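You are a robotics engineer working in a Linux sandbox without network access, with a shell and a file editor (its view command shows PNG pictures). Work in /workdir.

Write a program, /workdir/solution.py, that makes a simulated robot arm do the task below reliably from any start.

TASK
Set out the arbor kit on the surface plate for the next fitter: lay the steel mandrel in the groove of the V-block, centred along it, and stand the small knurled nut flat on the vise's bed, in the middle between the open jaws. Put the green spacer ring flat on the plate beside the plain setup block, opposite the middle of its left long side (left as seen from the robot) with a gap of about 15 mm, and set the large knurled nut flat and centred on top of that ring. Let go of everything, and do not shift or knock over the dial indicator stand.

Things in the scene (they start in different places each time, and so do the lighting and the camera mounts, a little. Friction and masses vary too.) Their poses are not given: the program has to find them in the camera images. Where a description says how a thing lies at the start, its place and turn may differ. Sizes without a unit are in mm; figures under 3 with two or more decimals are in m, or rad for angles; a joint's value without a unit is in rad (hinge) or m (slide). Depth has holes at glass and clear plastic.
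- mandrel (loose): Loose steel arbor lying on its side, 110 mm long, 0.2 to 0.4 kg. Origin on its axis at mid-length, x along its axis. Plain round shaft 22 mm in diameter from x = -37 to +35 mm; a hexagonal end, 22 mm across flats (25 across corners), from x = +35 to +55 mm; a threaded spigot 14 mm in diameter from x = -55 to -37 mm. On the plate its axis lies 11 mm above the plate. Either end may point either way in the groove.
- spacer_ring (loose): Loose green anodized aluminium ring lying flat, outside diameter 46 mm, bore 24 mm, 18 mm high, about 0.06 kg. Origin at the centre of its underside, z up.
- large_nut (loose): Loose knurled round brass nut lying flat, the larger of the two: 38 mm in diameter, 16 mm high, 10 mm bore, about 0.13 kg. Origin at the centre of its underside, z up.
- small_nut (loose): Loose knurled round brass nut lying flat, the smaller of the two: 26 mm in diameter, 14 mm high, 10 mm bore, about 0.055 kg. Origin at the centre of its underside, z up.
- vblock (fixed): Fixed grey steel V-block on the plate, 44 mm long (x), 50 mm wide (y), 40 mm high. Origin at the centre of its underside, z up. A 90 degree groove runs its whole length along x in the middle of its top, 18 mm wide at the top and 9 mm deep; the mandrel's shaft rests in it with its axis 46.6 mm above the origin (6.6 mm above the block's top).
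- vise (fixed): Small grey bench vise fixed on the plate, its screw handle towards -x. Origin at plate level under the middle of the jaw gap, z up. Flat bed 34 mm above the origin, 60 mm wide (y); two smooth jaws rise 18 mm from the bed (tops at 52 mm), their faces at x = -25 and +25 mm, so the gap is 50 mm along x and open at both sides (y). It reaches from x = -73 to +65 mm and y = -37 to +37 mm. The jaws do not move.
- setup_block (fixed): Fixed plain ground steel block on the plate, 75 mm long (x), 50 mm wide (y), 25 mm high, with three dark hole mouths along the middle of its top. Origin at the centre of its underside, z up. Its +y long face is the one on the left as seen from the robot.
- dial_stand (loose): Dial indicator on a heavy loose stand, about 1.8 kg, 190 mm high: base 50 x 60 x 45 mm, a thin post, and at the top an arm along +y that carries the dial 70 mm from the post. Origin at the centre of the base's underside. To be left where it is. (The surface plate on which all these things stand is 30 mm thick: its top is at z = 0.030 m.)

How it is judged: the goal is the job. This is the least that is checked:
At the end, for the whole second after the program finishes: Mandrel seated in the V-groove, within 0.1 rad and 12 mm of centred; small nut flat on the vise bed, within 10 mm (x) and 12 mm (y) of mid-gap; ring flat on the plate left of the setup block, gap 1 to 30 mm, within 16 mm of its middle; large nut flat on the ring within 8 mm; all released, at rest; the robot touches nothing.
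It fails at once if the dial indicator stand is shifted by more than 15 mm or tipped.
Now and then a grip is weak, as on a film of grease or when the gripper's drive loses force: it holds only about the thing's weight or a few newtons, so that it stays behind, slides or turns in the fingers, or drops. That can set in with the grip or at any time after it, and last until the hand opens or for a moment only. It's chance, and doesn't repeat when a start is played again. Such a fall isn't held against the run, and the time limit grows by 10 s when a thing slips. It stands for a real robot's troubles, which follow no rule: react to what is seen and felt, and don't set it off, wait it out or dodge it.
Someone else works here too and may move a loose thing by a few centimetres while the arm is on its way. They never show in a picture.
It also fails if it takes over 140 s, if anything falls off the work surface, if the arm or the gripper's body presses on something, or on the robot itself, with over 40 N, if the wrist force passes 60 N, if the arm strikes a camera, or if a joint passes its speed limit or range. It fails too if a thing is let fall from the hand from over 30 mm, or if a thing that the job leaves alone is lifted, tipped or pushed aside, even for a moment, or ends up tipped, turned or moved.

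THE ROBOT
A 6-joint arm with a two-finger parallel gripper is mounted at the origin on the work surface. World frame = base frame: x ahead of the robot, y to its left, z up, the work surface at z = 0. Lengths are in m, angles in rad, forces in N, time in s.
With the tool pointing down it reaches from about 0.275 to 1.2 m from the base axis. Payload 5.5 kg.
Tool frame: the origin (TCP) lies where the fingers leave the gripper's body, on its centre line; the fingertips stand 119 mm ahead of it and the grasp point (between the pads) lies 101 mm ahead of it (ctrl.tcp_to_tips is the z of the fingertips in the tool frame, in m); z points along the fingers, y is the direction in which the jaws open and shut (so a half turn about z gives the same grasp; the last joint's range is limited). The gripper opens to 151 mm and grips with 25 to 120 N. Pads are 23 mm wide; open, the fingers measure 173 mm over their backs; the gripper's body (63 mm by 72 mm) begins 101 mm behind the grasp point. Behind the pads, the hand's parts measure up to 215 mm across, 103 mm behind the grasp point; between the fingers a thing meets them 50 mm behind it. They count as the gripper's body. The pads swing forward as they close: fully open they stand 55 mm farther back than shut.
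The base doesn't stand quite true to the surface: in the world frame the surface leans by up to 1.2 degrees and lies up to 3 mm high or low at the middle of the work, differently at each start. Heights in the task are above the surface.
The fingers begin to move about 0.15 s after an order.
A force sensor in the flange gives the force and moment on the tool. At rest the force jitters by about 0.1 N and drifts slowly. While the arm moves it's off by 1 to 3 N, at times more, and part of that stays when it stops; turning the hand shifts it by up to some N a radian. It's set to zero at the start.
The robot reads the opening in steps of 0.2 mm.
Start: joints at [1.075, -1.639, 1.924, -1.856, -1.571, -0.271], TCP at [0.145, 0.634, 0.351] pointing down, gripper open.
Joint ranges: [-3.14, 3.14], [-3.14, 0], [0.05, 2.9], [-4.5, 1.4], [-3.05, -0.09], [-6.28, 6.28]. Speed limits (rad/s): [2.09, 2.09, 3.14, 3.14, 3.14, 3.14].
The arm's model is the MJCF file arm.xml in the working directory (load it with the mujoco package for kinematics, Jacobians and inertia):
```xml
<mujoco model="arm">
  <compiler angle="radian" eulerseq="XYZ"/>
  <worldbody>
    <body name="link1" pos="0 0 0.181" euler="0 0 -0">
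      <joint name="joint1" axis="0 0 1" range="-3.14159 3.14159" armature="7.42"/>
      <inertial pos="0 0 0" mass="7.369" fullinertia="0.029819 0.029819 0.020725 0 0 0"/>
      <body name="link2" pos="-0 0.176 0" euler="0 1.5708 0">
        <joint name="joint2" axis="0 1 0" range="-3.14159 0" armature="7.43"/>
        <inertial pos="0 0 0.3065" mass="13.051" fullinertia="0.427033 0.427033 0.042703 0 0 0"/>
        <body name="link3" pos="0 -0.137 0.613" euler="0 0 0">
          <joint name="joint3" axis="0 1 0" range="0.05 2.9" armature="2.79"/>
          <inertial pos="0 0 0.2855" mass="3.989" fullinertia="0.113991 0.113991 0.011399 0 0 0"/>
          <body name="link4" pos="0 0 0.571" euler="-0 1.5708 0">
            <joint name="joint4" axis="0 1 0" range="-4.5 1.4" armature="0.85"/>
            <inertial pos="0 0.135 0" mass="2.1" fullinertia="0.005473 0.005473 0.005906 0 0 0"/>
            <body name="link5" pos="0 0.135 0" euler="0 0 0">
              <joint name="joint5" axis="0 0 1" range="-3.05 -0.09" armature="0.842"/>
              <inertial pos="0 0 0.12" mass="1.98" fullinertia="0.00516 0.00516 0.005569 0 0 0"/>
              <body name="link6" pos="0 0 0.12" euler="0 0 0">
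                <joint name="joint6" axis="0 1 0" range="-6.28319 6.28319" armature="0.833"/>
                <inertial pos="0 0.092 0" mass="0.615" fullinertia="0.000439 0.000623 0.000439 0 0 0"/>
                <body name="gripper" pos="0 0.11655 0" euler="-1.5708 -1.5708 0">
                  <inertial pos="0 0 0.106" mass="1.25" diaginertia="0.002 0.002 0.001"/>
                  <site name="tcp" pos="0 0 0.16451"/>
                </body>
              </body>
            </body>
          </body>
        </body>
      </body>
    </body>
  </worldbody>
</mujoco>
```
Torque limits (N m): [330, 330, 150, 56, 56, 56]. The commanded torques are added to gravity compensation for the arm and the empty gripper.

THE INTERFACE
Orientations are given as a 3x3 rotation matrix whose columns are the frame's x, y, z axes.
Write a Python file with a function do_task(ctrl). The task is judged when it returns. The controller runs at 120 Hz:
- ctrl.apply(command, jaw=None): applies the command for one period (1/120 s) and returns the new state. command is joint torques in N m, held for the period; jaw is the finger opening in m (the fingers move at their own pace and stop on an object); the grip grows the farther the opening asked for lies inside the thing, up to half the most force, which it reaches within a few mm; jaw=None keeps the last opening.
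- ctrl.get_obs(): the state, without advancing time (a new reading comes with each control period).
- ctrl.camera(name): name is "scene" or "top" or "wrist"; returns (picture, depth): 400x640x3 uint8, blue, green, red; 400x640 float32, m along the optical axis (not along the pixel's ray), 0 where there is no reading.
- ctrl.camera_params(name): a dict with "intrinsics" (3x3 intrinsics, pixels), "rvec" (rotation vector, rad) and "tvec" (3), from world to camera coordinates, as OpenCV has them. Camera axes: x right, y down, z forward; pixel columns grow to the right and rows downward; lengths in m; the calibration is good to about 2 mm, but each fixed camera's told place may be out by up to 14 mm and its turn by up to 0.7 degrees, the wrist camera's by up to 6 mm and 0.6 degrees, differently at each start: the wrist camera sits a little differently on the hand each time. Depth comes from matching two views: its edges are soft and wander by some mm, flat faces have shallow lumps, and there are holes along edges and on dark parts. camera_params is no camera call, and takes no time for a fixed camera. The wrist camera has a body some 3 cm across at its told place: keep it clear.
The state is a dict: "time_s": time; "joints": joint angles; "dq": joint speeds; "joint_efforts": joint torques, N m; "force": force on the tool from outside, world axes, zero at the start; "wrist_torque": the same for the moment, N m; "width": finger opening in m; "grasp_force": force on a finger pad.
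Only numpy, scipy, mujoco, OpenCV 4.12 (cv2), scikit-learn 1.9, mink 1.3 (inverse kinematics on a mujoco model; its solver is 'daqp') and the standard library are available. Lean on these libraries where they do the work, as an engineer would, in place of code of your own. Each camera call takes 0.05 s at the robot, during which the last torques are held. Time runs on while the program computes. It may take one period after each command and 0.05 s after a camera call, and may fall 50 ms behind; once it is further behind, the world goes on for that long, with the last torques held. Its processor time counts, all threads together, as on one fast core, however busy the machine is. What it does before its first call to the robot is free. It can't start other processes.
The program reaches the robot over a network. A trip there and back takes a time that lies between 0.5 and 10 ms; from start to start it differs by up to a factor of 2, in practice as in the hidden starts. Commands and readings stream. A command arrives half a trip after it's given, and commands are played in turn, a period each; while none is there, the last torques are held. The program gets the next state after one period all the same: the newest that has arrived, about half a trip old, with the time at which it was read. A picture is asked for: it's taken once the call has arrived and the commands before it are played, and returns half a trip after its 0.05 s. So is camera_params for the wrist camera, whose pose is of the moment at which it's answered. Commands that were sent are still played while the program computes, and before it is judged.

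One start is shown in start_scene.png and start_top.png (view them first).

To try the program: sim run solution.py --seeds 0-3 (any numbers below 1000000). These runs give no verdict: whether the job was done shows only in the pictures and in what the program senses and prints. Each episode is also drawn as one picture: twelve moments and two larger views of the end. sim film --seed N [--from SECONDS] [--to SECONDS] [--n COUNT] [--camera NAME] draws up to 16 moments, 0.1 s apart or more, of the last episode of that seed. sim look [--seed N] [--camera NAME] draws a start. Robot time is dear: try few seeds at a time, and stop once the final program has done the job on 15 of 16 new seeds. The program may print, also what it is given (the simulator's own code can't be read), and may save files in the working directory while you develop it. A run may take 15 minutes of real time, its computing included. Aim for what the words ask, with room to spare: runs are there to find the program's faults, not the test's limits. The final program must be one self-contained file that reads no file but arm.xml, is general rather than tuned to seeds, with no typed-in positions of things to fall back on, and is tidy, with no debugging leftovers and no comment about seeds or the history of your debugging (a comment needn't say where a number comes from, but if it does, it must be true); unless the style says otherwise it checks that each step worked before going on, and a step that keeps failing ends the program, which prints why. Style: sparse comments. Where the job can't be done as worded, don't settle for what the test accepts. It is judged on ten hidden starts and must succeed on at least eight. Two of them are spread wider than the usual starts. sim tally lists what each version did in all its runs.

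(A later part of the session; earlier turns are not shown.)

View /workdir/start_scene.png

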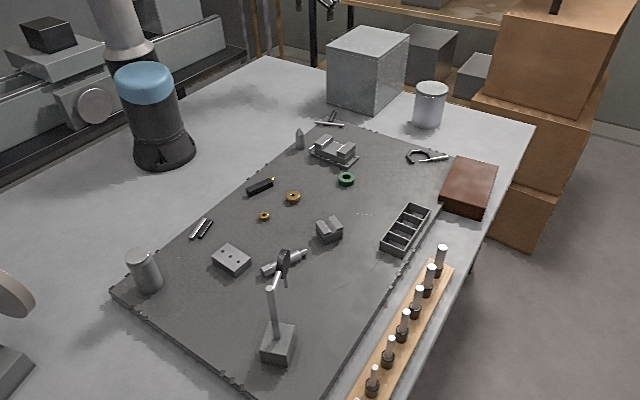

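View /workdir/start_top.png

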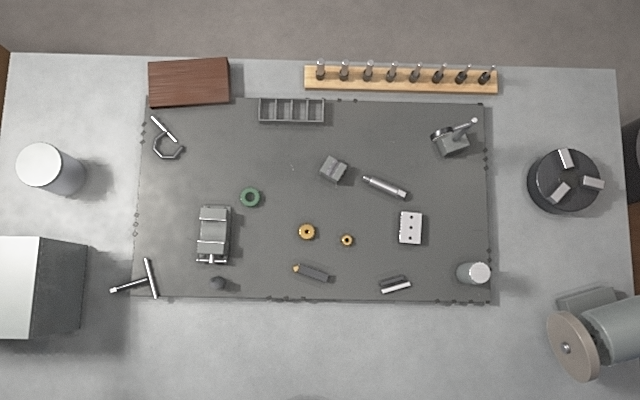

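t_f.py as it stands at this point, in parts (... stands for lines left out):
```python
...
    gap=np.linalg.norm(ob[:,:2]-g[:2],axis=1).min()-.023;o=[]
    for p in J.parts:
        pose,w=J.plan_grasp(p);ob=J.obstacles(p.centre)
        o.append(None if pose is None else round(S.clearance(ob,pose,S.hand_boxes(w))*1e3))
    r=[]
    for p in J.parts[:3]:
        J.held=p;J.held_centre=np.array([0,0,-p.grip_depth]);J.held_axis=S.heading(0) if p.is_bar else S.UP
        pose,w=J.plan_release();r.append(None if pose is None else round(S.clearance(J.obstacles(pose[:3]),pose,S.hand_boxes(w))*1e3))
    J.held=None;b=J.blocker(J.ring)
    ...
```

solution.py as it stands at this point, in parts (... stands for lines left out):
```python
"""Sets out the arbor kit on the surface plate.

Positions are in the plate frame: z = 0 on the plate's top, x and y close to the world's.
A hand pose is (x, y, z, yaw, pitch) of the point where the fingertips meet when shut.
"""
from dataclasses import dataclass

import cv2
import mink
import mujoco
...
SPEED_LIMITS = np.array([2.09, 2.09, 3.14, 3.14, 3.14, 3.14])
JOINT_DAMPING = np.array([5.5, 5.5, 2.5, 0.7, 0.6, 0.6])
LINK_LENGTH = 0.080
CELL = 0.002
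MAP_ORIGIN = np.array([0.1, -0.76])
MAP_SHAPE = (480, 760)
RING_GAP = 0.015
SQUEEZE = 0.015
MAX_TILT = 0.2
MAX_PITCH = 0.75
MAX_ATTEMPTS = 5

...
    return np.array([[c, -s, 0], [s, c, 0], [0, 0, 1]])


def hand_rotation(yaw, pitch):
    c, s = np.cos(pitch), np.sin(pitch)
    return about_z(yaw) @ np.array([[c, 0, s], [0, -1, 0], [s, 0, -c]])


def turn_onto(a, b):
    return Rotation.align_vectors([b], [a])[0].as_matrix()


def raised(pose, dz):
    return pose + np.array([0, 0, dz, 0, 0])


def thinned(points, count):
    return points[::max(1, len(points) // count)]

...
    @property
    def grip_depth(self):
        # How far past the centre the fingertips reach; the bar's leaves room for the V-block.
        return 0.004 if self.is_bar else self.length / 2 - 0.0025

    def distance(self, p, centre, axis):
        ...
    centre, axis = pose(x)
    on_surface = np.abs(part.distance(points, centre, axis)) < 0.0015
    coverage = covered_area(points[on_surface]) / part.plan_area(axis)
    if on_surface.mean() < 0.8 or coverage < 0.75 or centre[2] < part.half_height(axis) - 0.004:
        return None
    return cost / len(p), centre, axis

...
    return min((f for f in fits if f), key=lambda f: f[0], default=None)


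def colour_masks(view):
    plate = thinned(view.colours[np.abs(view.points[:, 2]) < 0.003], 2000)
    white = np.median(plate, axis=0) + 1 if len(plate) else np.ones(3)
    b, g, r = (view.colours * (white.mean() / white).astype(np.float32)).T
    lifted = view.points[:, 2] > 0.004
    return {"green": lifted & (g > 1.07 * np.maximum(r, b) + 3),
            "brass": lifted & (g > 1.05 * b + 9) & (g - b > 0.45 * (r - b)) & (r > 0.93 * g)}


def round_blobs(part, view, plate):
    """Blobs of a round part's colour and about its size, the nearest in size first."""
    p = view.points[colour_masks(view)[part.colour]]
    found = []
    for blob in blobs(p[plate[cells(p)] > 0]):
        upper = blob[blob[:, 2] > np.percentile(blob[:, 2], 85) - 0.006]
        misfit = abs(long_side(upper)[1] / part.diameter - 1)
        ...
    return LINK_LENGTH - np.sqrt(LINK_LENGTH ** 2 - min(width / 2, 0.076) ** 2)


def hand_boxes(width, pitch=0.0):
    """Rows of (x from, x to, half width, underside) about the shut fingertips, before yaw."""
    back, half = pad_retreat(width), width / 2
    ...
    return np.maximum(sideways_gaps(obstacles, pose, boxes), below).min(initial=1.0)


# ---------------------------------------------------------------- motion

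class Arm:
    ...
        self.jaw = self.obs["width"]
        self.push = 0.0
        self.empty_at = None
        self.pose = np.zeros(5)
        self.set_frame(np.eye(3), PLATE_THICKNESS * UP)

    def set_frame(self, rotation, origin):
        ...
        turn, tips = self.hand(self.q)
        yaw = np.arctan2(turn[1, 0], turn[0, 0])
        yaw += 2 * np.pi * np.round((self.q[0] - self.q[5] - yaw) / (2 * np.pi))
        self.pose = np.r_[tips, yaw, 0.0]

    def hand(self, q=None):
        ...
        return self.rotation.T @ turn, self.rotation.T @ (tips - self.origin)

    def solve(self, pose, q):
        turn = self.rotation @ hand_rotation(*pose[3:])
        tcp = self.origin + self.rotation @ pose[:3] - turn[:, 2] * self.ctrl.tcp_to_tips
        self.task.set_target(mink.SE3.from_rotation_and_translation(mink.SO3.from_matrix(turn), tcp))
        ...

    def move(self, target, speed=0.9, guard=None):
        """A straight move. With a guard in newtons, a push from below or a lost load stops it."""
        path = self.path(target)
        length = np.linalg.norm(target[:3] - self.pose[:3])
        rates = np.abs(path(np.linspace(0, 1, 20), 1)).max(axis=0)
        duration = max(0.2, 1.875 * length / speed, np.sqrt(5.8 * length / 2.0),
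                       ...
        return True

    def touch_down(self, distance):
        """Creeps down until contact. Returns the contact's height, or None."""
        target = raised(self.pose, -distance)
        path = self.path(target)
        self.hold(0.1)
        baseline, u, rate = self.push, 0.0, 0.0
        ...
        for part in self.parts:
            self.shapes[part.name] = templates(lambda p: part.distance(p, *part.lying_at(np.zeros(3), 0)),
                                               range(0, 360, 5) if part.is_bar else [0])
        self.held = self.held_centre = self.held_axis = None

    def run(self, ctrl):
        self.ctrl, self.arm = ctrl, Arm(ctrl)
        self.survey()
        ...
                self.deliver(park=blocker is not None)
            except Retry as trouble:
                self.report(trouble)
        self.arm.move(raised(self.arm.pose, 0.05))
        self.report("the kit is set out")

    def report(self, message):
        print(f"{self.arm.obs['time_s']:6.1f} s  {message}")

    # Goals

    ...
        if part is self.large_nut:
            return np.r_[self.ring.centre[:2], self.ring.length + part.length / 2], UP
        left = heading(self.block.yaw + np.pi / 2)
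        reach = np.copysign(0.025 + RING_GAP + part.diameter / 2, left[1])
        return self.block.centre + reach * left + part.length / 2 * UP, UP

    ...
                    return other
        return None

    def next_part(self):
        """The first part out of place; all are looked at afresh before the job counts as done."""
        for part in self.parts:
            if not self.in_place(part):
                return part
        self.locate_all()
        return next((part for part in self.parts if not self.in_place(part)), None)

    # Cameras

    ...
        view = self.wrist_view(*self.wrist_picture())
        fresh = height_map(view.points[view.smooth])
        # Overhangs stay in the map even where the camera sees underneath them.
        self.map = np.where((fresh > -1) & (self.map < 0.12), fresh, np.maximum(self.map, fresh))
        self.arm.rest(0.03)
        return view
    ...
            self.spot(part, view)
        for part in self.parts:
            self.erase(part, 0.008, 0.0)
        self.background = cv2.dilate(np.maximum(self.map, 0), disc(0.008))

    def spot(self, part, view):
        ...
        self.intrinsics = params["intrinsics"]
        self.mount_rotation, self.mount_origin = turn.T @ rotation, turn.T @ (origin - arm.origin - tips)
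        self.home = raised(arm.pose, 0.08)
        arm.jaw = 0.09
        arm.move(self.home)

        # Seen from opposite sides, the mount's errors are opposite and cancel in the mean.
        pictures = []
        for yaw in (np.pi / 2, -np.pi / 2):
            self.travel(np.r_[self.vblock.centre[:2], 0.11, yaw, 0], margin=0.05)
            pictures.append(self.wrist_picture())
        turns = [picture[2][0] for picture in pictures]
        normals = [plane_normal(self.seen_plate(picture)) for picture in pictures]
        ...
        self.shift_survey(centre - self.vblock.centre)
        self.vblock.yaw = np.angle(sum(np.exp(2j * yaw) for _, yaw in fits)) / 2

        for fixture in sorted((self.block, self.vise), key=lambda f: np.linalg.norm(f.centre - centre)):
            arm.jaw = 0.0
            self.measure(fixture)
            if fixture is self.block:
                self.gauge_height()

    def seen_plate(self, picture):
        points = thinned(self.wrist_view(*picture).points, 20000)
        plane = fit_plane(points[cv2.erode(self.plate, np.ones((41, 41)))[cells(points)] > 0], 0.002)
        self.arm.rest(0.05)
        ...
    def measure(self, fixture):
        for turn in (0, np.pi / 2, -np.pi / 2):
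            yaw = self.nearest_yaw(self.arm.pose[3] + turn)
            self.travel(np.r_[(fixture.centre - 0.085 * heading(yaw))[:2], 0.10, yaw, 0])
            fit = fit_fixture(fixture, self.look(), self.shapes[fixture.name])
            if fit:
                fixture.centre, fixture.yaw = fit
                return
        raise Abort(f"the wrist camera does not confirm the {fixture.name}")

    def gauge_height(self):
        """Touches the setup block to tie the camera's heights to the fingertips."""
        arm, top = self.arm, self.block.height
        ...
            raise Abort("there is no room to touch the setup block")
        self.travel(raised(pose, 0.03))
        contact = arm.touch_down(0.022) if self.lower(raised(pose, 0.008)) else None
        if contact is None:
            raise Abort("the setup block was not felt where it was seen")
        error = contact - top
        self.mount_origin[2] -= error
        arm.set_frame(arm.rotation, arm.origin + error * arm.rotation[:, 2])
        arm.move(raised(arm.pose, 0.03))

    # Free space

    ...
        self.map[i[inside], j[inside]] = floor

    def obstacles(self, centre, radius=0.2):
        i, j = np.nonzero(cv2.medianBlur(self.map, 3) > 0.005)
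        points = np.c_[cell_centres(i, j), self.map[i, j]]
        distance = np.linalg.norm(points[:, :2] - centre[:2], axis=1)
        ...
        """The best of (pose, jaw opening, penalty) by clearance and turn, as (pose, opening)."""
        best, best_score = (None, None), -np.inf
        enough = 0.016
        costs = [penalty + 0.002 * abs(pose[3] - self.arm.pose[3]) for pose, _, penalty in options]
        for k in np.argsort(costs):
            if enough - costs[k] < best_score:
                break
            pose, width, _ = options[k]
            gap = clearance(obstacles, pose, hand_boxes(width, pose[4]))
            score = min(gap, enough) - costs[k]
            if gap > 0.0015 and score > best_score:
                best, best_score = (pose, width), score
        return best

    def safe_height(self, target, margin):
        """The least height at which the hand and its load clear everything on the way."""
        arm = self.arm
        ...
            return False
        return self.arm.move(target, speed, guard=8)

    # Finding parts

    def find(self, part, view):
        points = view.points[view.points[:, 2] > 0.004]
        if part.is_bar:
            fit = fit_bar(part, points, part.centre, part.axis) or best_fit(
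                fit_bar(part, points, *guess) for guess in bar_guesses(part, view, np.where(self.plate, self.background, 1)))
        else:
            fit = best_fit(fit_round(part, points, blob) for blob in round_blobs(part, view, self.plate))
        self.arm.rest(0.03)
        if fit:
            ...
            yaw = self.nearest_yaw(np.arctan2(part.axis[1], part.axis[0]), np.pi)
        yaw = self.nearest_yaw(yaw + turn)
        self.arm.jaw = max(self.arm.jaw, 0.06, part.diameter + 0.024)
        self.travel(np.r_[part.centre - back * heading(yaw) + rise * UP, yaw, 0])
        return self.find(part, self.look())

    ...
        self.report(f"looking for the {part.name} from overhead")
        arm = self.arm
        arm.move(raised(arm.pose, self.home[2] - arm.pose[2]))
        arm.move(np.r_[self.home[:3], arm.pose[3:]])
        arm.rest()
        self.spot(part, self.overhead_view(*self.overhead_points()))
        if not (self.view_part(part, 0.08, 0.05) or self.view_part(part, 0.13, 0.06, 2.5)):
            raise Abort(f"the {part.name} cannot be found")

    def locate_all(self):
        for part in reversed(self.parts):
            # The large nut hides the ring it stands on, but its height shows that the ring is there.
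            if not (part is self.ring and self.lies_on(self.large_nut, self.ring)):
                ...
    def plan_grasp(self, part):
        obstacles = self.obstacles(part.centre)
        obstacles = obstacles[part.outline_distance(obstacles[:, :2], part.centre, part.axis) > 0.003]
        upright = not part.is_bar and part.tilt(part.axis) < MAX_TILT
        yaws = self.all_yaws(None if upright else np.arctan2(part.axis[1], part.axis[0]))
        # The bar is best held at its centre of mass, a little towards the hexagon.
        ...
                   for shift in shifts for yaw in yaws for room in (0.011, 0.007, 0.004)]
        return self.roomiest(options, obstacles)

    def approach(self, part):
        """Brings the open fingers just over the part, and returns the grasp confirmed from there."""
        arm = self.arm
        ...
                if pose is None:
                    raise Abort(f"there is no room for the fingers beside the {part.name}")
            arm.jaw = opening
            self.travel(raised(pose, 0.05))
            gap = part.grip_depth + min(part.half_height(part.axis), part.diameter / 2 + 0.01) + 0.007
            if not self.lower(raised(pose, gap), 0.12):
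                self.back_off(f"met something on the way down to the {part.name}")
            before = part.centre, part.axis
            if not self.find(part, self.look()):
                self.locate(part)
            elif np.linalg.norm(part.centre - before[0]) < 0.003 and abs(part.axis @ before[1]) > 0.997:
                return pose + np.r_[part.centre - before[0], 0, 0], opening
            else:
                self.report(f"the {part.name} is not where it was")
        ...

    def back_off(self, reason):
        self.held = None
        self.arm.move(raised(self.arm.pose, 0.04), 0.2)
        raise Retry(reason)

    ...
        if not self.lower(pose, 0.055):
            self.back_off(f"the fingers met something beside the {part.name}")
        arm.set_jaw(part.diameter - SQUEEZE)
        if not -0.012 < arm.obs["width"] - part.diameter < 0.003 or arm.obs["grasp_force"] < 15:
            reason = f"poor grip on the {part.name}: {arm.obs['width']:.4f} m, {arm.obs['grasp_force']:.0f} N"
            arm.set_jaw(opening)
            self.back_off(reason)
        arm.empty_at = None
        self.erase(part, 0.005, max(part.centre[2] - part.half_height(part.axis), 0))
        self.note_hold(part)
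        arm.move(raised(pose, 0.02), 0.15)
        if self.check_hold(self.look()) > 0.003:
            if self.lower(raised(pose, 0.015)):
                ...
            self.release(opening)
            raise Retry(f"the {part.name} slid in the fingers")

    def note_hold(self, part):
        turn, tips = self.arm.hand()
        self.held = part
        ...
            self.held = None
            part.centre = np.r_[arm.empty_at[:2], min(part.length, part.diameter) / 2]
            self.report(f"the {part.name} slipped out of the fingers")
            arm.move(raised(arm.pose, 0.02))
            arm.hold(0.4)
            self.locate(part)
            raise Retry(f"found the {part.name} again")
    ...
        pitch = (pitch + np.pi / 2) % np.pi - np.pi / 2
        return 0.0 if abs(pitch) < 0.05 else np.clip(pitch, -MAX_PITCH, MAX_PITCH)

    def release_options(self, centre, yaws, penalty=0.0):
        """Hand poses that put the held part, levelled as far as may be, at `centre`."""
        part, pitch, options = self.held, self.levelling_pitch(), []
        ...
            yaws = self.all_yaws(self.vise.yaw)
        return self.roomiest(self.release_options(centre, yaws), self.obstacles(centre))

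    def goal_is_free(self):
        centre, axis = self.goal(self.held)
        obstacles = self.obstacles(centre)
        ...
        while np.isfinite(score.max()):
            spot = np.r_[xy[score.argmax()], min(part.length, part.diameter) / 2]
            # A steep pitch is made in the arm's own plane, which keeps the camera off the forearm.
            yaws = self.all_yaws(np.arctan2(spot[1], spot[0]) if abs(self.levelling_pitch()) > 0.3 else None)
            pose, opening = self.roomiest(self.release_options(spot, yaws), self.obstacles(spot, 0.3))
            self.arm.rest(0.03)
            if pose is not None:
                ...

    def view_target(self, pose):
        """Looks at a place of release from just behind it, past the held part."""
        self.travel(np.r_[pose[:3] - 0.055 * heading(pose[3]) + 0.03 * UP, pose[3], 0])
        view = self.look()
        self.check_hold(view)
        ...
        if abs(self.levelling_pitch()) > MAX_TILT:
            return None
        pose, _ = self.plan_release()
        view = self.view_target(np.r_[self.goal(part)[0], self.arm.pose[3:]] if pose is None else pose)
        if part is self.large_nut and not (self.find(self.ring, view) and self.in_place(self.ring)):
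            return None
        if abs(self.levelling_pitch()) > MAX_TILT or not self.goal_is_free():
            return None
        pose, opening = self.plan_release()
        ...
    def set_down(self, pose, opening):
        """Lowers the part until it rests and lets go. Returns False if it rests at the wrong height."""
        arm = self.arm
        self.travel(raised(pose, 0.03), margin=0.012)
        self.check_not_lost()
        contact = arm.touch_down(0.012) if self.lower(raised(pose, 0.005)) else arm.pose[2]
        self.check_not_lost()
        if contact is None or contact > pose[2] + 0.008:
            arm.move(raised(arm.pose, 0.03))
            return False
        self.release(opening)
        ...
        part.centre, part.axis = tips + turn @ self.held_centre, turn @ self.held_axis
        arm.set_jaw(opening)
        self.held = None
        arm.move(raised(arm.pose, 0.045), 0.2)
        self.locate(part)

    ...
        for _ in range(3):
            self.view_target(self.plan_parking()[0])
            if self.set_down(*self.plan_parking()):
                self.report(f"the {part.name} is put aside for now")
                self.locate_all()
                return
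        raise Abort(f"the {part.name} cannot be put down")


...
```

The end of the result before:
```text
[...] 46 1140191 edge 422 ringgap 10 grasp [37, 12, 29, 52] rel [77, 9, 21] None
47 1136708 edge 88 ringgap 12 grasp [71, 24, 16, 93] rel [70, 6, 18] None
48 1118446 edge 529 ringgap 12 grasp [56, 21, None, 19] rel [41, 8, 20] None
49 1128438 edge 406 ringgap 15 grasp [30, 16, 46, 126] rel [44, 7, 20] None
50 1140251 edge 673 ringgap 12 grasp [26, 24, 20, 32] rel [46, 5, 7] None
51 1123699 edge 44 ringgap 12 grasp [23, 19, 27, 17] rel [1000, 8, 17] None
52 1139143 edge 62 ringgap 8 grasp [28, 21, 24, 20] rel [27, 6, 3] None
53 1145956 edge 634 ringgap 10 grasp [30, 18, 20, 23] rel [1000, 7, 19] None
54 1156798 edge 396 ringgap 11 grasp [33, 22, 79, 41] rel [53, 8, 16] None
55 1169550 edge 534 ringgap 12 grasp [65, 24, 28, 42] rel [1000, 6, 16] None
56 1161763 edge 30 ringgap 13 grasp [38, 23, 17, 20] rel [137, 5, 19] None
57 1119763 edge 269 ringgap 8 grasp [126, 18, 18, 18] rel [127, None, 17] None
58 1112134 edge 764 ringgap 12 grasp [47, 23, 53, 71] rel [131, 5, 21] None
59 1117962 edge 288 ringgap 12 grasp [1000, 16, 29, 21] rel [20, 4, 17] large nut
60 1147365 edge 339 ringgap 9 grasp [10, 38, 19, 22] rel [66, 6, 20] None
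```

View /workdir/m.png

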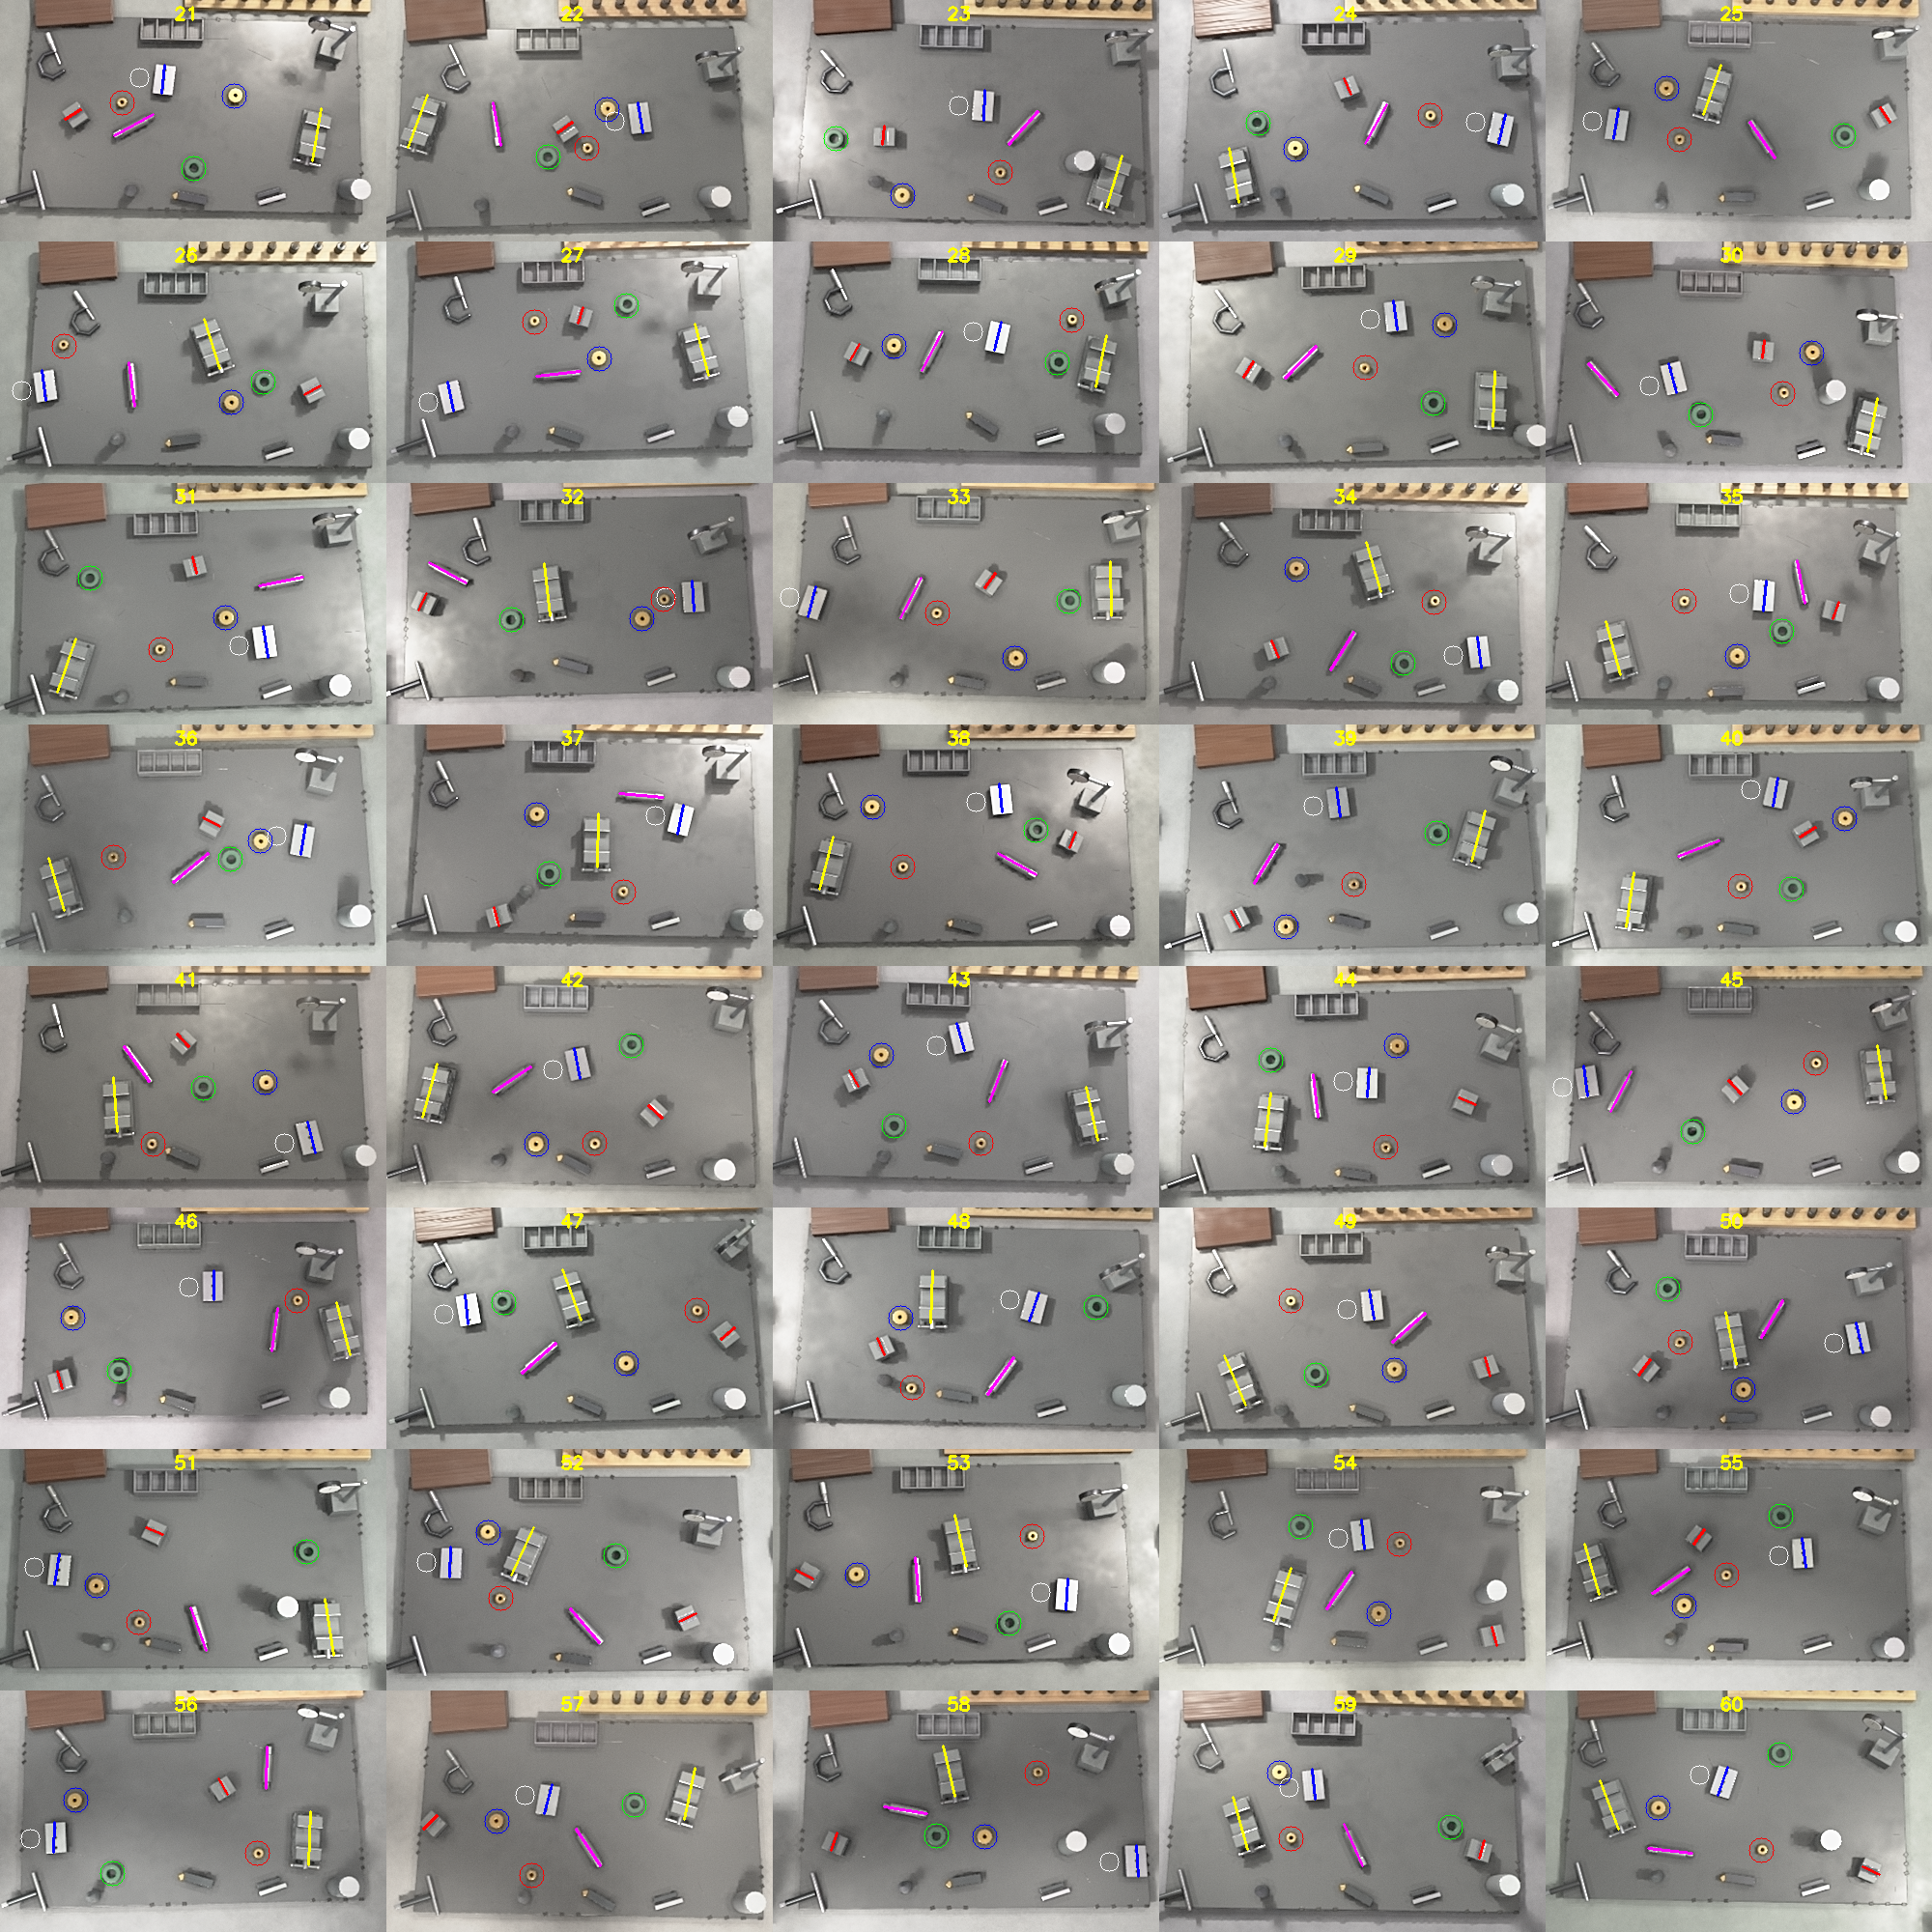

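```bash
cd /workdir; cat > t_g.py <<'E'
exec(open('t_top.py').read().split('out=[]')[0])
out=[]
for t,k in((1146123,1),(1135133,3),(1118446,2),(1119763,-1)):
    c=C();c.i=0;c.D=pickle.load(open(f'd/top/{t}.pkl','rb'));J.ctrl=c;[setattr(p,"centre",None) for p in J.parts];J.arm=A();J.arm.pose=np.zeros(5);J.survey()
    p=J.vise.centre if k<0 else J.parts[k].centre;ob=J.obstacles(p);print([round(np.linalg.norm(ob[ob[:,2]>h,:2]-p[:2],axis=1).min()*1e3) for h in(.06,.1,.14,.18)])
    i,j=S.cells(p[None]);i,j=i[0],j[0];g=cv2.applyColorMap(np.clip(J.map/.2*255,0,255).astype('u1'),cv2.COLORMAP_TURBO);g[i-1:i+2,j-1:j+2]=255
    out.append(cv2.resize(g[i-60:i+60,j-60:j+60][::-1,::-1],(400,400),interpolation=0))
cv2.imwrite('m.png',np.hstack(out))
E
python t_g.py; sim film --seed 6 --from 45 --to 52 --n 4 --camera scene
```

View /workdir/m.png

```text
0.44447946548461914
[37, 37, 37, 42]
[40, 40, 40, 41]
[40, 40, 40, 40]
[44, 44, 44, 48]
picture: /workdir/pics/part_0_6.png
```

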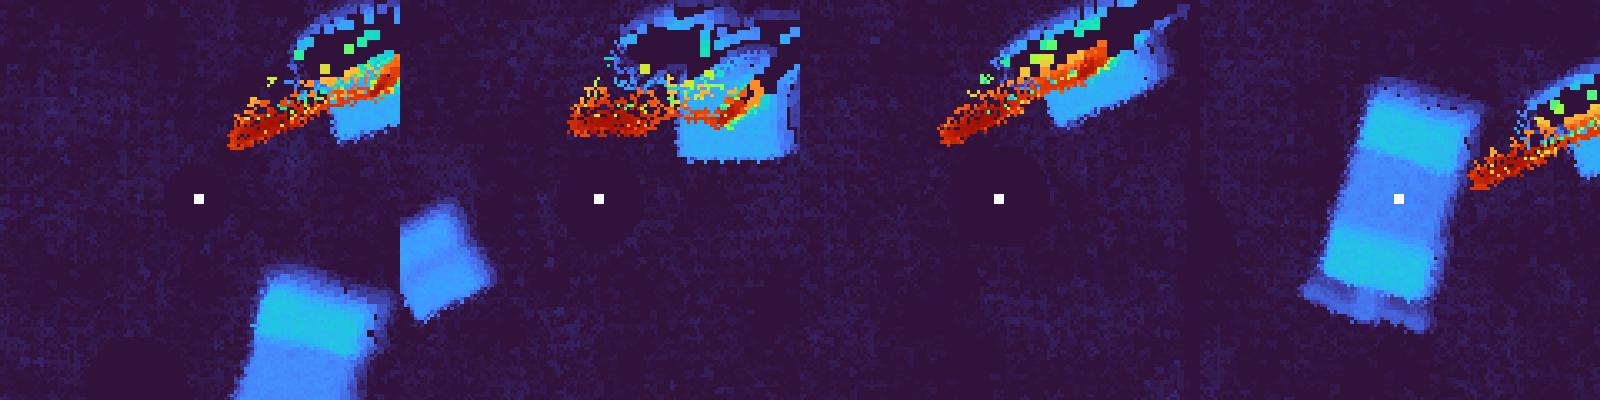

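```bash
cd /workdir; cp solution.py v1_backup.txt; python - <<'E'
s=open('solution.py').read()
def rep(a,b,n=1):
    global s
    assert s.count(a)>=1,a
    if n: assert s.count(a)==n,(a,s.count(a))
    s=s.replace(a,b)
def between(a,b,new):
    global s
    i=s.index(a);j=s.index(b,i);s=s[:i]+new+s[j:]
rep("(x, y, z, yaw, pitch) of","(x, y, z, yaw, pitch, roll) of")
rep("RING_GAP = 0.015\n","RING_GAPS = np.linspace(0.015, 0.010, 6)\n")
rep("MAX_TILT = 0.2\n","LEANS = (0.13, -0.13, 0.26, -0.26)\nMAX_TILT = 0.35\n")
between("def hand_rotation","def turn_onto",'''def hand_rotation(pose):
    yaw, pitch, roll = pose[3:]
    return Rotation.from_euler("ZYX", [yaw, -pitch, np.pi + roll]).as_matrix()


''')
between("def raised(","def thinned",'''def upright(position, yaw):
    return np.r_[position, yaw, 0, 0]


def lean(pose):
    return np.hypot(*pose[4:])


def raised(pose, distance):
    return pose + np.r_[distance * UP, 0, 0, 0]


def backed(pose, distance):
    return pose - np.r_[distance * hand_rotation(pose)[:, 2], 0, 0, 0]


''')
rep("return 0.004 if self.is_bar","return 0.006 if self.is_bar")
between("def hand_boxes","# ---------------------------------------------------------------- motion",'''def hand_boxes(width):
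    """Rows of (x from, x to, half width, distance behind the shut fingertips)."""
    back, half = pad_retreat(width), width / 2
    return np.array([(-0.012, 0.012, half + 0.011, back),
                     (-0.014, 0.014, half + 0.021, back + 0.033),
                     (-0.025, 0.025, half + 0.035, back + 0.055),
                     (-0.036, 0.036, 0.042, 0.112),
                     (0.0, 0.120, 0.045, 0.185)])


def sideways_gaps(local, heights, boxes):
    """Sideways distance of each obstacle from each box, with extra room round tall things."""
    x, y = local[:, :1], np.abs(local[:, 1:2])
    gaps = np.hypot(np.maximum(np.maximum(boxes[:, 0] - x, x - boxes[:, 1]), 0),
                    np.maximum(y - boxes[:, 2], 0))
    return gaps - 0.008 * (heights[:, None] > OVERHANG)


def clearance(obstacles, pose, width):
    """How near the hand comes to anything as it moves along its own axis into a pose."""
    heights = obstacles[:, 2]
    if lean(pose):
        lower = np.c_[obstacles[:, :2], np.where(heights > OVERHANG, 0.10, heights / 2)]
        obstacles, heights = np.vstack([obstacles, lower]), np.tile(heights, 2)
    proud = obstacles[:, 2] > pose[2] + 0.003
    local, boxes = (obstacles[proud] - pose[:3]) @ hand_rotation(pose), hand_boxes(width)
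    ahead = local[:, 2:] + boxes[:, 3]
    return np.maximum(sideways_gaps(local, heights[proud], boxes), ahead).min(initial=1.0)


def keep_pads_above(pose, floor, width):
    dip = np.abs(hand_rotation(pose)[2, :2]) @ [0.012, width / 2 + 0.011] - pad_retreat(width)
    return raised(pose, max(floor + 0.001 + dip - pose[2], 0))


''')
rep("CELL = 0.002\n","OVERHANG = 0.12\nCELL = 0.002\n")
rep("(self.map < 0.12)","(self.map < OVERHANG)")
rep("self.pose = np.zeros(5)\n        ","")
rep("self.pose = np.r_[tips, yaw, 0.0]","self.pose = upright(tips, yaw)")
rep("hand_rotation(*pose[3:])","hand_rotation(pose)")
rep('''"""Creeps down until contact. Returns the contact's height, or None."""
        target = raised(self.pose, -distance)''','''"""Creeps forward until contact. Returns the contact's height, or None."""
        target = backed(self.pose, -distance)''')
rep("np.r_[self.vblock.centre[:2], 0.11, yaw, 0]","upright(self.vblock.centre + 0.11 * UP, yaw)")
between("        for fixture in sorted((self.block","    def seen_plate",'''        arm.jaw = 0.0
        for fixture in sorted((self.block, self.vise), key=lambda f: np.linalg.norm(f.centre - centre)):
            view = self.measure(fixture)
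            if fixture is self.block:
                self.choose_ring_gap(view)
                self.gauge_height()

''')
rep("np.r_[(fixture.centre - 0.085 * heading(yaw))[:2], 0.10, yaw, 0])\n            fit = fit_fixture(fixture, self.look(), ","upright(fixture.centre - 0.085 * heading(yaw) + 0.10 * UP, yaw))\n            view = self.look()\n            fit = fit_fixture(fixture, view, ")
rep("                fixture.centre, fixture.yaw = fit\n                return\n","                fixture.centre, fixture.yaw = fit\n                return view\n")
between("    def gauge_height","        if contact is None",'''    def choose_ring_gap(self, view):
        """Narrows the gap a little where the plate's edge is near, and notes if that is too little."""
        drop = view.points[view.points[:, 2] < -0.005, :2]
        for self.ring_gap in RING_GAPS:
            distances = np.linalg.norm(drop - self.goal(self.ring)[0][:2], axis=1)
            footing = np.partition(distances, 5)[5] if len(drop) > 5 else np.inf
            if footing > 0.010:
                break
        self.ring_has_footing = footing > 0.003

    def gauge_height(self):
        """Touches the setup block to tie the camera's heights to the fingertips."""
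        arm, top = self.arm, self.block.height
        spots = [self.block.centre + along * heading(self.block.yaw) + (top + 0.003) * UP
                 for along in (0, 0.025, -0.025)]
        pose, _ = self.roomiest([(upright(spot, yaw), 0.0, 0.0) for spot in spots for yaw in self.all_yaws()],
                                self.obstacles(self.block.centre))
        if pose is None:
            raise Abort("there is no room to touch the setup block")
        self.hover(pose, 0.03)
        contact = arm.touch_down(0.022) if self.lower(raised(pose, 0.008)) else None
''')
rep("0.025 + RING_GAP +","0.025 + self.ring_gap +")
rep("        self.held = self.held_centre = self.held_axis = None\n","        self.held = self.held_centre = self.held_axis = None\n        self.ring_gap, self.ring_has_footing = RING_GAPS[0], True\n")
rep('''        self.arm.move(raised(self.arm.pose, 0.05))
        self.report("the kit''','''        self.arm.move(raised(self.arm.pose, 0.05))
        self.arm.rest()
        if not self.ring_has_footing:
            raise Abort("the setup block is too near the plate's left edge for the ring to stand beside it; "
                        "the mandrel and small nut are in place, the ring and large nut are not")
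        self.report("the kit''')
between("    def next_part","    # Cameras",'''    def next_part(self):
        """The first part out of place; all are looked at afresh before the job counts as done."""
        parts = self.parts if self.ring_has_footing else [self.mandrel, self.small_nut]
        if all(map(self.in_place, parts)):
            self.locate_all(parts)
        return next((part for part in parts if not self.in_place(part)), None)

''')
rep("    def locate_all(self):\n        for part in reversed(self.parts):","    def locate_all(self, parts):\n        for part in reversed(parts):")
rep("                self.locate_all()\n","")
rep("np.nonzero(cv2.medianBlur(self.map, 3) > 0.005)","np.nonzero(cv2.medianBlur(self.map, 3) > (0.005 if centre[2] > -0.004 else 0.005 - PLATE_THICKNESS))")
rep("gap = clearance(obstacles, pose, hand_boxes(width, pose[4]))","gap = clearance(obstacles, pose, width)")
rep("costs = [penalty + 0.002 * abs(pose[3] - self.arm.pose[3])","costs = [penalty + 0.0015 * abs(pose[3] - self.arm.pose[3])")
between("    def safe_height","    # Finding parts",'''    def safe_height(self, start, end, margin):
        """The least height at which the hand and its load clear everything between two poses."""
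        coarse = self.map.reshape(MAP_SHAPE[0] // 4, 4, -1, 4).max(axis=(1, 3))
        i, j = np.nonzero(coarse > 0.01)
        obstacles = np.c_[cell_centres(i, j, 4 * CELL), coarse[i, j]]
        boxes = np.vstack([hand_boxes(self.arm.jaw), hand_boxes(self.arm.obs["width"])])
        if self.held:
            reach = max(self.held.length, self.held.diameter) / 2 + abs(self.held_centre[0])
            hang = self.held_centre[2] + self.held.half_height(self.held_axis)
            boxes = np.vstack([boxes, (-reach, reach, self.held.diameter / 2, -hang)])
        slant = max(lean(start), lean(end))
        undersides = boxes[:, 3] * np.cos(slant) - np.abs(boxes[:, :3]).max(axis=1) * np.sin(slant)
        margins = margin + (boxes[:, 3] + 0.07) * np.sin(slant)
        change = end - start
        height = 0.02 - undersides.min()
        for u in np.linspace(0, 1, 2 + int(np.linalg.norm(change[:2]) / 0.02 + abs(change[3]) / 0.2)):
            pose = start + u * change
            near = obstacles[np.abs(obstacles[:, :2] - pose[:2]).max(axis=1) < 0.3]
            gaps = sideways_gaps((near - pose[:3]) @ about_z(pose[3]), near[:, 2], boxes)
            height = (near[:, 2:] + 0.018 - undersides)[gaps < margins].max(initial=height)
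        return height

    def in_the_clear(self, pose, margin):
        """The pose, drawn back along the hand's axis until there is room all round."""
        while (short := self.safe_height(pose, pose, margin) - pose[2]) > 0.001:
            pose = backed(pose, min(short + 0.001, 0.04))
        return pose

    def travel(self, target, margin=0.025):
        """Goes up, across, and down as near to the target as leaves room."""
        arm = self.arm
        if lean(arm.pose) > 0.05:
            arm.move(self.in_the_clear(arm.pose, margin), 0.3)
        height = self.safe_height(arm.pose, target, margin)
        lowest = max(self.safe_height(target, target, margin), target[2])
        if arm.pose[2] < height - 0.003:
            arm.move(raised(arm.pose, height - arm.pose[2]))
        arm.move(raised(target, max(height - target[2], 0)))
        if arm.pose[2] > lowest + 0.015 and not (self.held and arm.is_empty()):
            arm.move(raised(target, lowest - target[2]), speed=0.35, guard=20)

    def hover(self, pose, distance, margin=0.025):
        self.travel(self.in_the_clear(backed(pose, distance), margin), margin)

    def lower(self, target, speed=0.08):
        """Descends with care. Returns False if something stopped the hand."""
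        if self.arm.pose[2] > target[2] + 0.06 and not self.arm.move(backed(target, 0.03), 0.2, guard=10):
            return False
        return self.arm.move(target, speed, guard=8)

''')
rep('''        path = self.path(target)
        length''','''        if np.abs(target - self.pose).max() < 0.0003:
            return True
        path = self.path(target)
        length''')
rep("        points = view.points[view.points[:, 2] > 0.004]\n","        points = view.points[is_proud(view.points)]\n        region = cv2.dilate(self.plate, np.ones((101, 101)))\n")
rep("np.where(self.plate, self.background, 1)","np.where(region, self.background, 1)")
rep("fit_round(part, points, blob) for blob in round_blobs(part, view, self.plate)","fit_round(part, points, blob) for blob in round_blobs(part, view, region)")
rep("lifted = view.points[:, 2] > 0.004","lifted = is_proud(view.points)")
rep("def round_blobs(part, view, plate)","def round_blobs(part, view, region)");rep("p[plate[cells(p)] > 0]","p[region[cells(p)] > 0]")
rep("def colour_masks",'''def is_proud(points):
    """Which points belong neither to the plate's top nor to the bench around it."""
    return (np.abs(points[:, 2]) > 0.004) & (points[:, 2] > 0.004 - PLATE_THICKNESS)


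def colour_masks''')
rep('''    if on_surface.mean() < 0.8 or coverage < 0.75 or centre[2] < part.half_height(axis) - 0.004:
''','''    bottom = centre[2] - part.half_height(axis)
    sunk = bottom < -0.004 and abs(bottom + PLATE_THICKNESS) > 0.004
    if on_surface.mean() < 0.8 or coverage < 0.7 or sunk:
''')
rep("np.maximum(self.map, 0), disc","np.maximum(self.map, -PLATE_THICKNESS), disc")
rep("self.travel(np.r_[part.centre - back * heading(yaw) + rise * UP, yaw, 0])","self.travel(upright(part.centre - back * heading(yaw) + rise * UP, yaw))")
rep("arm.move(np.r_[self.home[:3], arm.pose[3:]])","arm.move(upright(self.home[:3], arm.pose[3]))")
between("        upright = not part.is_bar","    def approach",'''        flat = not part.is_bar and part.tilt(part.axis) < 0.2
        yaws = self.all_yaws(None if flat else np.arctan2(part.axis[1], part.axis[0]))
        leans = [(0, 0)] + [(pitch, 0) for pitch in LEANS] + [(0, roll) for roll in LEANS if part.is_bar]
        # The bar is best held at its centre of mass, a little towards the hexagon.
        shifts = (0.005, -0.008, 0.018, -0.020) if part.is_bar else (0.0,)
        floor, options = part.centre[2] - part.half_height(part.axis), []
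        for shift, yaw, slant in product(shifts, yaws, leans):
            pose = backed(np.r_[part.centre + shift * part.axis, yaw, slant], -part.grip_depth)
            for room in (0.011, 0.007, 0.004):
                opening = part.diameter + 2 * room
                penalty = 0.3 * abs(shift - shifts[0]) + 1.3 * (0.011 - room) + 0.05 * lean(pose)
                options.append((keep_pads_above(pose, floor, part.diameter), opening, penalty))
        return self.roomiest(options, obstacles)

''')
rep("from dataclasses import dataclass\n","from dataclasses import dataclass\nfrom itertools import product\n")
rep("self.travel(raised(pose, 0.05))","self.hover(pose, 0.05)")
rep("self.lower(raised(pose, gap), 0.12)","self.lower(backed(pose, gap), 0.12)")
rep("pose + np.r_[part.centre - before[0], 0, 0]","pose + np.r_[part.centre - before[0], 0, 0, 0]")
rep("self.arm.move(raised(self.arm.pose, 0.04), 0.2)","self.arm.move(backed(self.arm.pose, 0.04), 0.2)")
rep("max(part.centre[2] - part.half_height(part.axis), 0))","part.centre[2] - part.half_height(part.axis))")
between("        arm.move(raised(pose, 0.02), 0.15)","    def note_hold",'''        arm.move(backed(pose, 0.02), 0.1)
        if self.check_hold(self.look()) > 0.003 or arm.obs["grasp_force"] < MIN_GRIP:
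            if self.lower(backed(pose, 0.015)):
                arm.touch_down(0.015)
            self.release(opening)
            raise Retry(f"the {part.name} was not firm in the fingers")

''')
rep('arm.obs["grasp_force"] < 15:','arm.obs["grasp_force"] < MIN_GRIP:');rep("SQUEEZE = 0.015\n","SQUEEZE = 0.015\nMIN_GRIP = 15\n")
rep("arm.move(raised(arm.pose, 0.02))\n            arm.hold","arm.move(backed(arm.pose, 0.02))\n            arm.hold")
between("    def release_options","    def goal_is_free",'''    def release_options(self, centre, yaws, leans):
        """Hand poses that put the held part at `centre`, as level as may be apart from the lean."""
        part, level, options = self.held, self.levelling_pitch(), []
        support = centre[2] - min(part.length, part.diameter) / 2
        for yaw, (pitch, roll) in product(yaws, leans):
            pose = np.r_[centre[:2], support, yaw, level + pitch, roll]
            turn = hand_rotation(pose)
            pose[:3] += part.half_height(turn @ self.held_axis) * UP - turn @ self.held_centre
            for room in (0.007, 0.003):
                opening = part.diameter + 2 * room
                penalty = 1.3 * (0.007 - room) + 0.05 * np.hypot(pitch, roll)
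                options.append((keep_pads_above(pose, support, opening), opening, penalty))
        return options

    def plan_release(self):
        part = self.held
        centre, _ = self.goal(part)
        fixture = self.vblock if part is self.mandrel else self.vise if part is self.small_nut else None
        leans = [(0, 0)] + [(pitch, 0) for pitch in LEANS] + [(0, roll) for roll in LEANS]
        options = self.release_options(centre, self.all_yaws(fixture and fixture.yaw), leans)
        return self.roomiest(options, self.obstacles(centre))

''')
rep("self.release_options(spot, yaws)","self.release_options(spot, yaws, [(0, 0)])")
rep("abs(self.levelling_pitch()) > 0.3 else","abs(self.levelling_pitch()) > MAX_TILT else")
rep("self.travel(np.r_[pose[:3] - 0.055 * heading(pose[3]) + 0.03 * UP, pose[3], 0])","self.travel(upright(pose[:3] - 0.055 * heading(pose[3]) + 0.03 * UP, pose[3]))")
rep("np.r_[self.goal(part)[0], self.arm.pose[3:]]","upright(self.goal(part)[0], self.arm.pose[3])")
rep("self.travel(raised(pose, 0.03), margin=0.012)","self.hover(pose, 0.03, margin=0.012)")
rep("contact = arm.touch_down(0.012) if self.lower(raised(pose, 0.005)) else arm.pose[2]","reach = 0.012 + 0.04 * lean(pose)\n        contact = arm.touch_down(reach) if self.lower(backed(pose, 0.005)) else arm.pose[2]")
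rep("            arm.move(raised(arm.pose, 0.03))\n            return False","            arm.move(backed(arm.pose, 0.03))\n            return False")
rep("arm.move(raised(arm.pose, 0.045), 0.2)","arm.move(backed(arm.pose, 0.045), 0.2)")
rep('''        if part is self.large_nut and not (self.find(self.ring, view) and self.in_place(self.ring)):
            return None
''','''        if part is self.large_nut and not (self.find(self.ring, view) and self.in_place(self.ring)):
            return None
''')
rep('''                self.report(f"the {part.name} is put aside for now")
''','''                self.report(f"the {part.name} is put aside for now")
                if not park:
                    self.locate_all([other for other in self.parts if other is not part])
''')
open('solution.py','w').write(s)
E
sed -i 's/np.zeros(5)/np.zeros(6)/; s/S.hand_boxes(w)/w/g; s/o.append(None if pose is None else round(S.clearance(ob,pose,w)\*1e3))/o.append(None if pose is None else (round(S.clearance(ob,pose,w)*1e3),*pose[4:].round(2).tolist()) if S.lean(pose) else 0)/; s/r.append(None if pose is None else round(S.clearance(J.obstacles(pose\[:3\]),pose,w)\*1e3))/r.append(None if pose is None else (round(S.clearance(J.obstacles(pose[:3]),pose,w)*1e3),*pose[4:].round(2).tolist()) if S.lean(pose) else 0)/' t_f.py; OMP_NUM_THREADS=1 python t_f.py | grep -v "\[0, 0, 0, 0\] rel \[0, 0, 0\]"
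python - <<'E'
import solution as S,numpy as np
print(S.hand_rotation(np.r_[0,0,0,0,.3,0]).round(2))
import time;t=time.time();[S.hand_rotation(np.r_[0,0,0,0,.3,0]) for i in range(1000)];print(time.time()-t)
E
for s in 27 28 29 39 40 41 47 48 49 56 57 58 21 22 23; do f=$(sim look --seed $s --camera top | cut -d' ' -f2); python -c "
import cv2,pickle,numpy as np
a=cv2.imread('$f').astype(float)
print($s,[t for t in(1146123,1135133,1118446,1119763,1138920) if abs(a-pickle.load(open(f'd/top/{t}.pkl','rb'))[0][0]).mean()<3],end=' ')"; done
```

```text
0.46552276611328125
1 1141670 edge 12 ringgap 14 grasp [0, 0, 0, 0] rel [(38, 0.13, 0.0), 0, 0] None
3 1137006 edge 438 ringgap 10 grasp [0, 0, 0, 0] rel [(95, -0.13, 0.0), 0, 0] None
6 1145243 edge 709 ringgap 13 grasp [0, 0, 0, 0] rel [(1000, -0.13, 0.0), 0, 0] None
10 1171653 edge -16 ringgap 8 grasp [0, 0, 0, 0] rel [(50, -0.13, 0.0), 0, 0] None
11 1142879 edge 714 ringgap 12 grasp [0, 0, 0, 0] rel [(61, 0.13, 0.0), 0, 0] None
12 1121335 edge -18 ringgap 10 grasp [0, 0, 0, 0] rel [(1000, -0.13, 0.0), 0, 0] None
19 1135336 edge 626 ringgap 12 grasp [0, 0, 0, 0] rel [(1000, -0.13, 0.0), 0, 0] None
20 1155297 edge 627 ringgap 12 grasp [0, 0, 0, 0] rel [(135, 0.13, 0.0), 0, 0] None
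21 1158636 edge 288 ringgap 14 grasp [0, 0, 0, 0] rel [(1000, -0.13, 0.0), 0, 0] None
23 1125834 edge 396 ringgap 12 grasp [0, 0, 0, 0] rel [(76, 0.13, 0.0), 0, 0] None
25 1157983 edge 54 ringgap 11 grasp [0, 0, 0, 0] rel [(62, 0.13, 0.0), 0, 0] None
27 1158684 edge 47 ringgap 9 grasp [0, 0, 0, 0] rel [(1000, -0.13, 0.0), 0, 0] None
28 1146123 edge 439 ringgap 13 grasp [0, (12, -0.13, 0.0), 0, 0] rel [0, 0, 0] None
31 1098778 edge 548 ringgap 12 grasp [0, 0, 0, 0] rel [(1000, 0.13, 0.0), 0, 0] None
35 1146454 edge 452 ringgap 11 grasp [0, 0, 0, 0] rel [(23, -0.13, 0.0), 0, (18, -0.13, 0.0)] None
40 1135133 edge 447 ringgap 9 grasp [0, 0, 0, (13, -0.13, 0.0)] rel [0, 0, 0] None
42 1127270 edge 365 ringgap 13 grasp [0, 0, 0, 0] rel [(126, 0.13, 0.0), 0, 0] None
48 1118446 edge 529 ringgap 12 grasp [0, 0, (16, -0.13, 0.0), 0] rel [0, 0, 0] None
50 1140251 edge 673 ringgap 12 grasp [0, 0, 0, 0] rel [0, 0, (19, 0.13, 0.0)] None
52 1139143 edge 62 ringgap 8 grasp [0, 0, 0, 0] rel [(27, 0.13, 0.0), 0, (16, -0.13, 0.0)] None
55 1169550 edge 534 ringgap 12 grasp [0, 0, 0, 0] rel [(1000, -0.13, 0.0), 0, 0] None
56 1161763 edge 30 ringgap 13 grasp [0, 0, 0, 0] rel [(144, 0.13, 0.0), 0, 0] None
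57 1119763 edge 269 ringgap 8 grasp [0, 0, 0, 0] rel [(129, -0.13, 0.0), (5, 0.0, -0.26), 0] None
58 1112134 edge 764 ringgap 12 grasp [0, 0, 0, 0] rel [(131, -0.13, 0.0), 0, 0] None
[[ 0.96 -0.    0.3 ]
 [ 0.   -1.   -0.  ]
 [ 0.3   0.   -0.96]]
0.019394397735595703
27 [1146123] 28 [] 29 [] 39 [] 40 [1135133] 41 [] 47 [] 48 [1118446] 49 [] 56 [] 57 [] 58 [1119763] 21 [1138920] 22 [] 23 []
```

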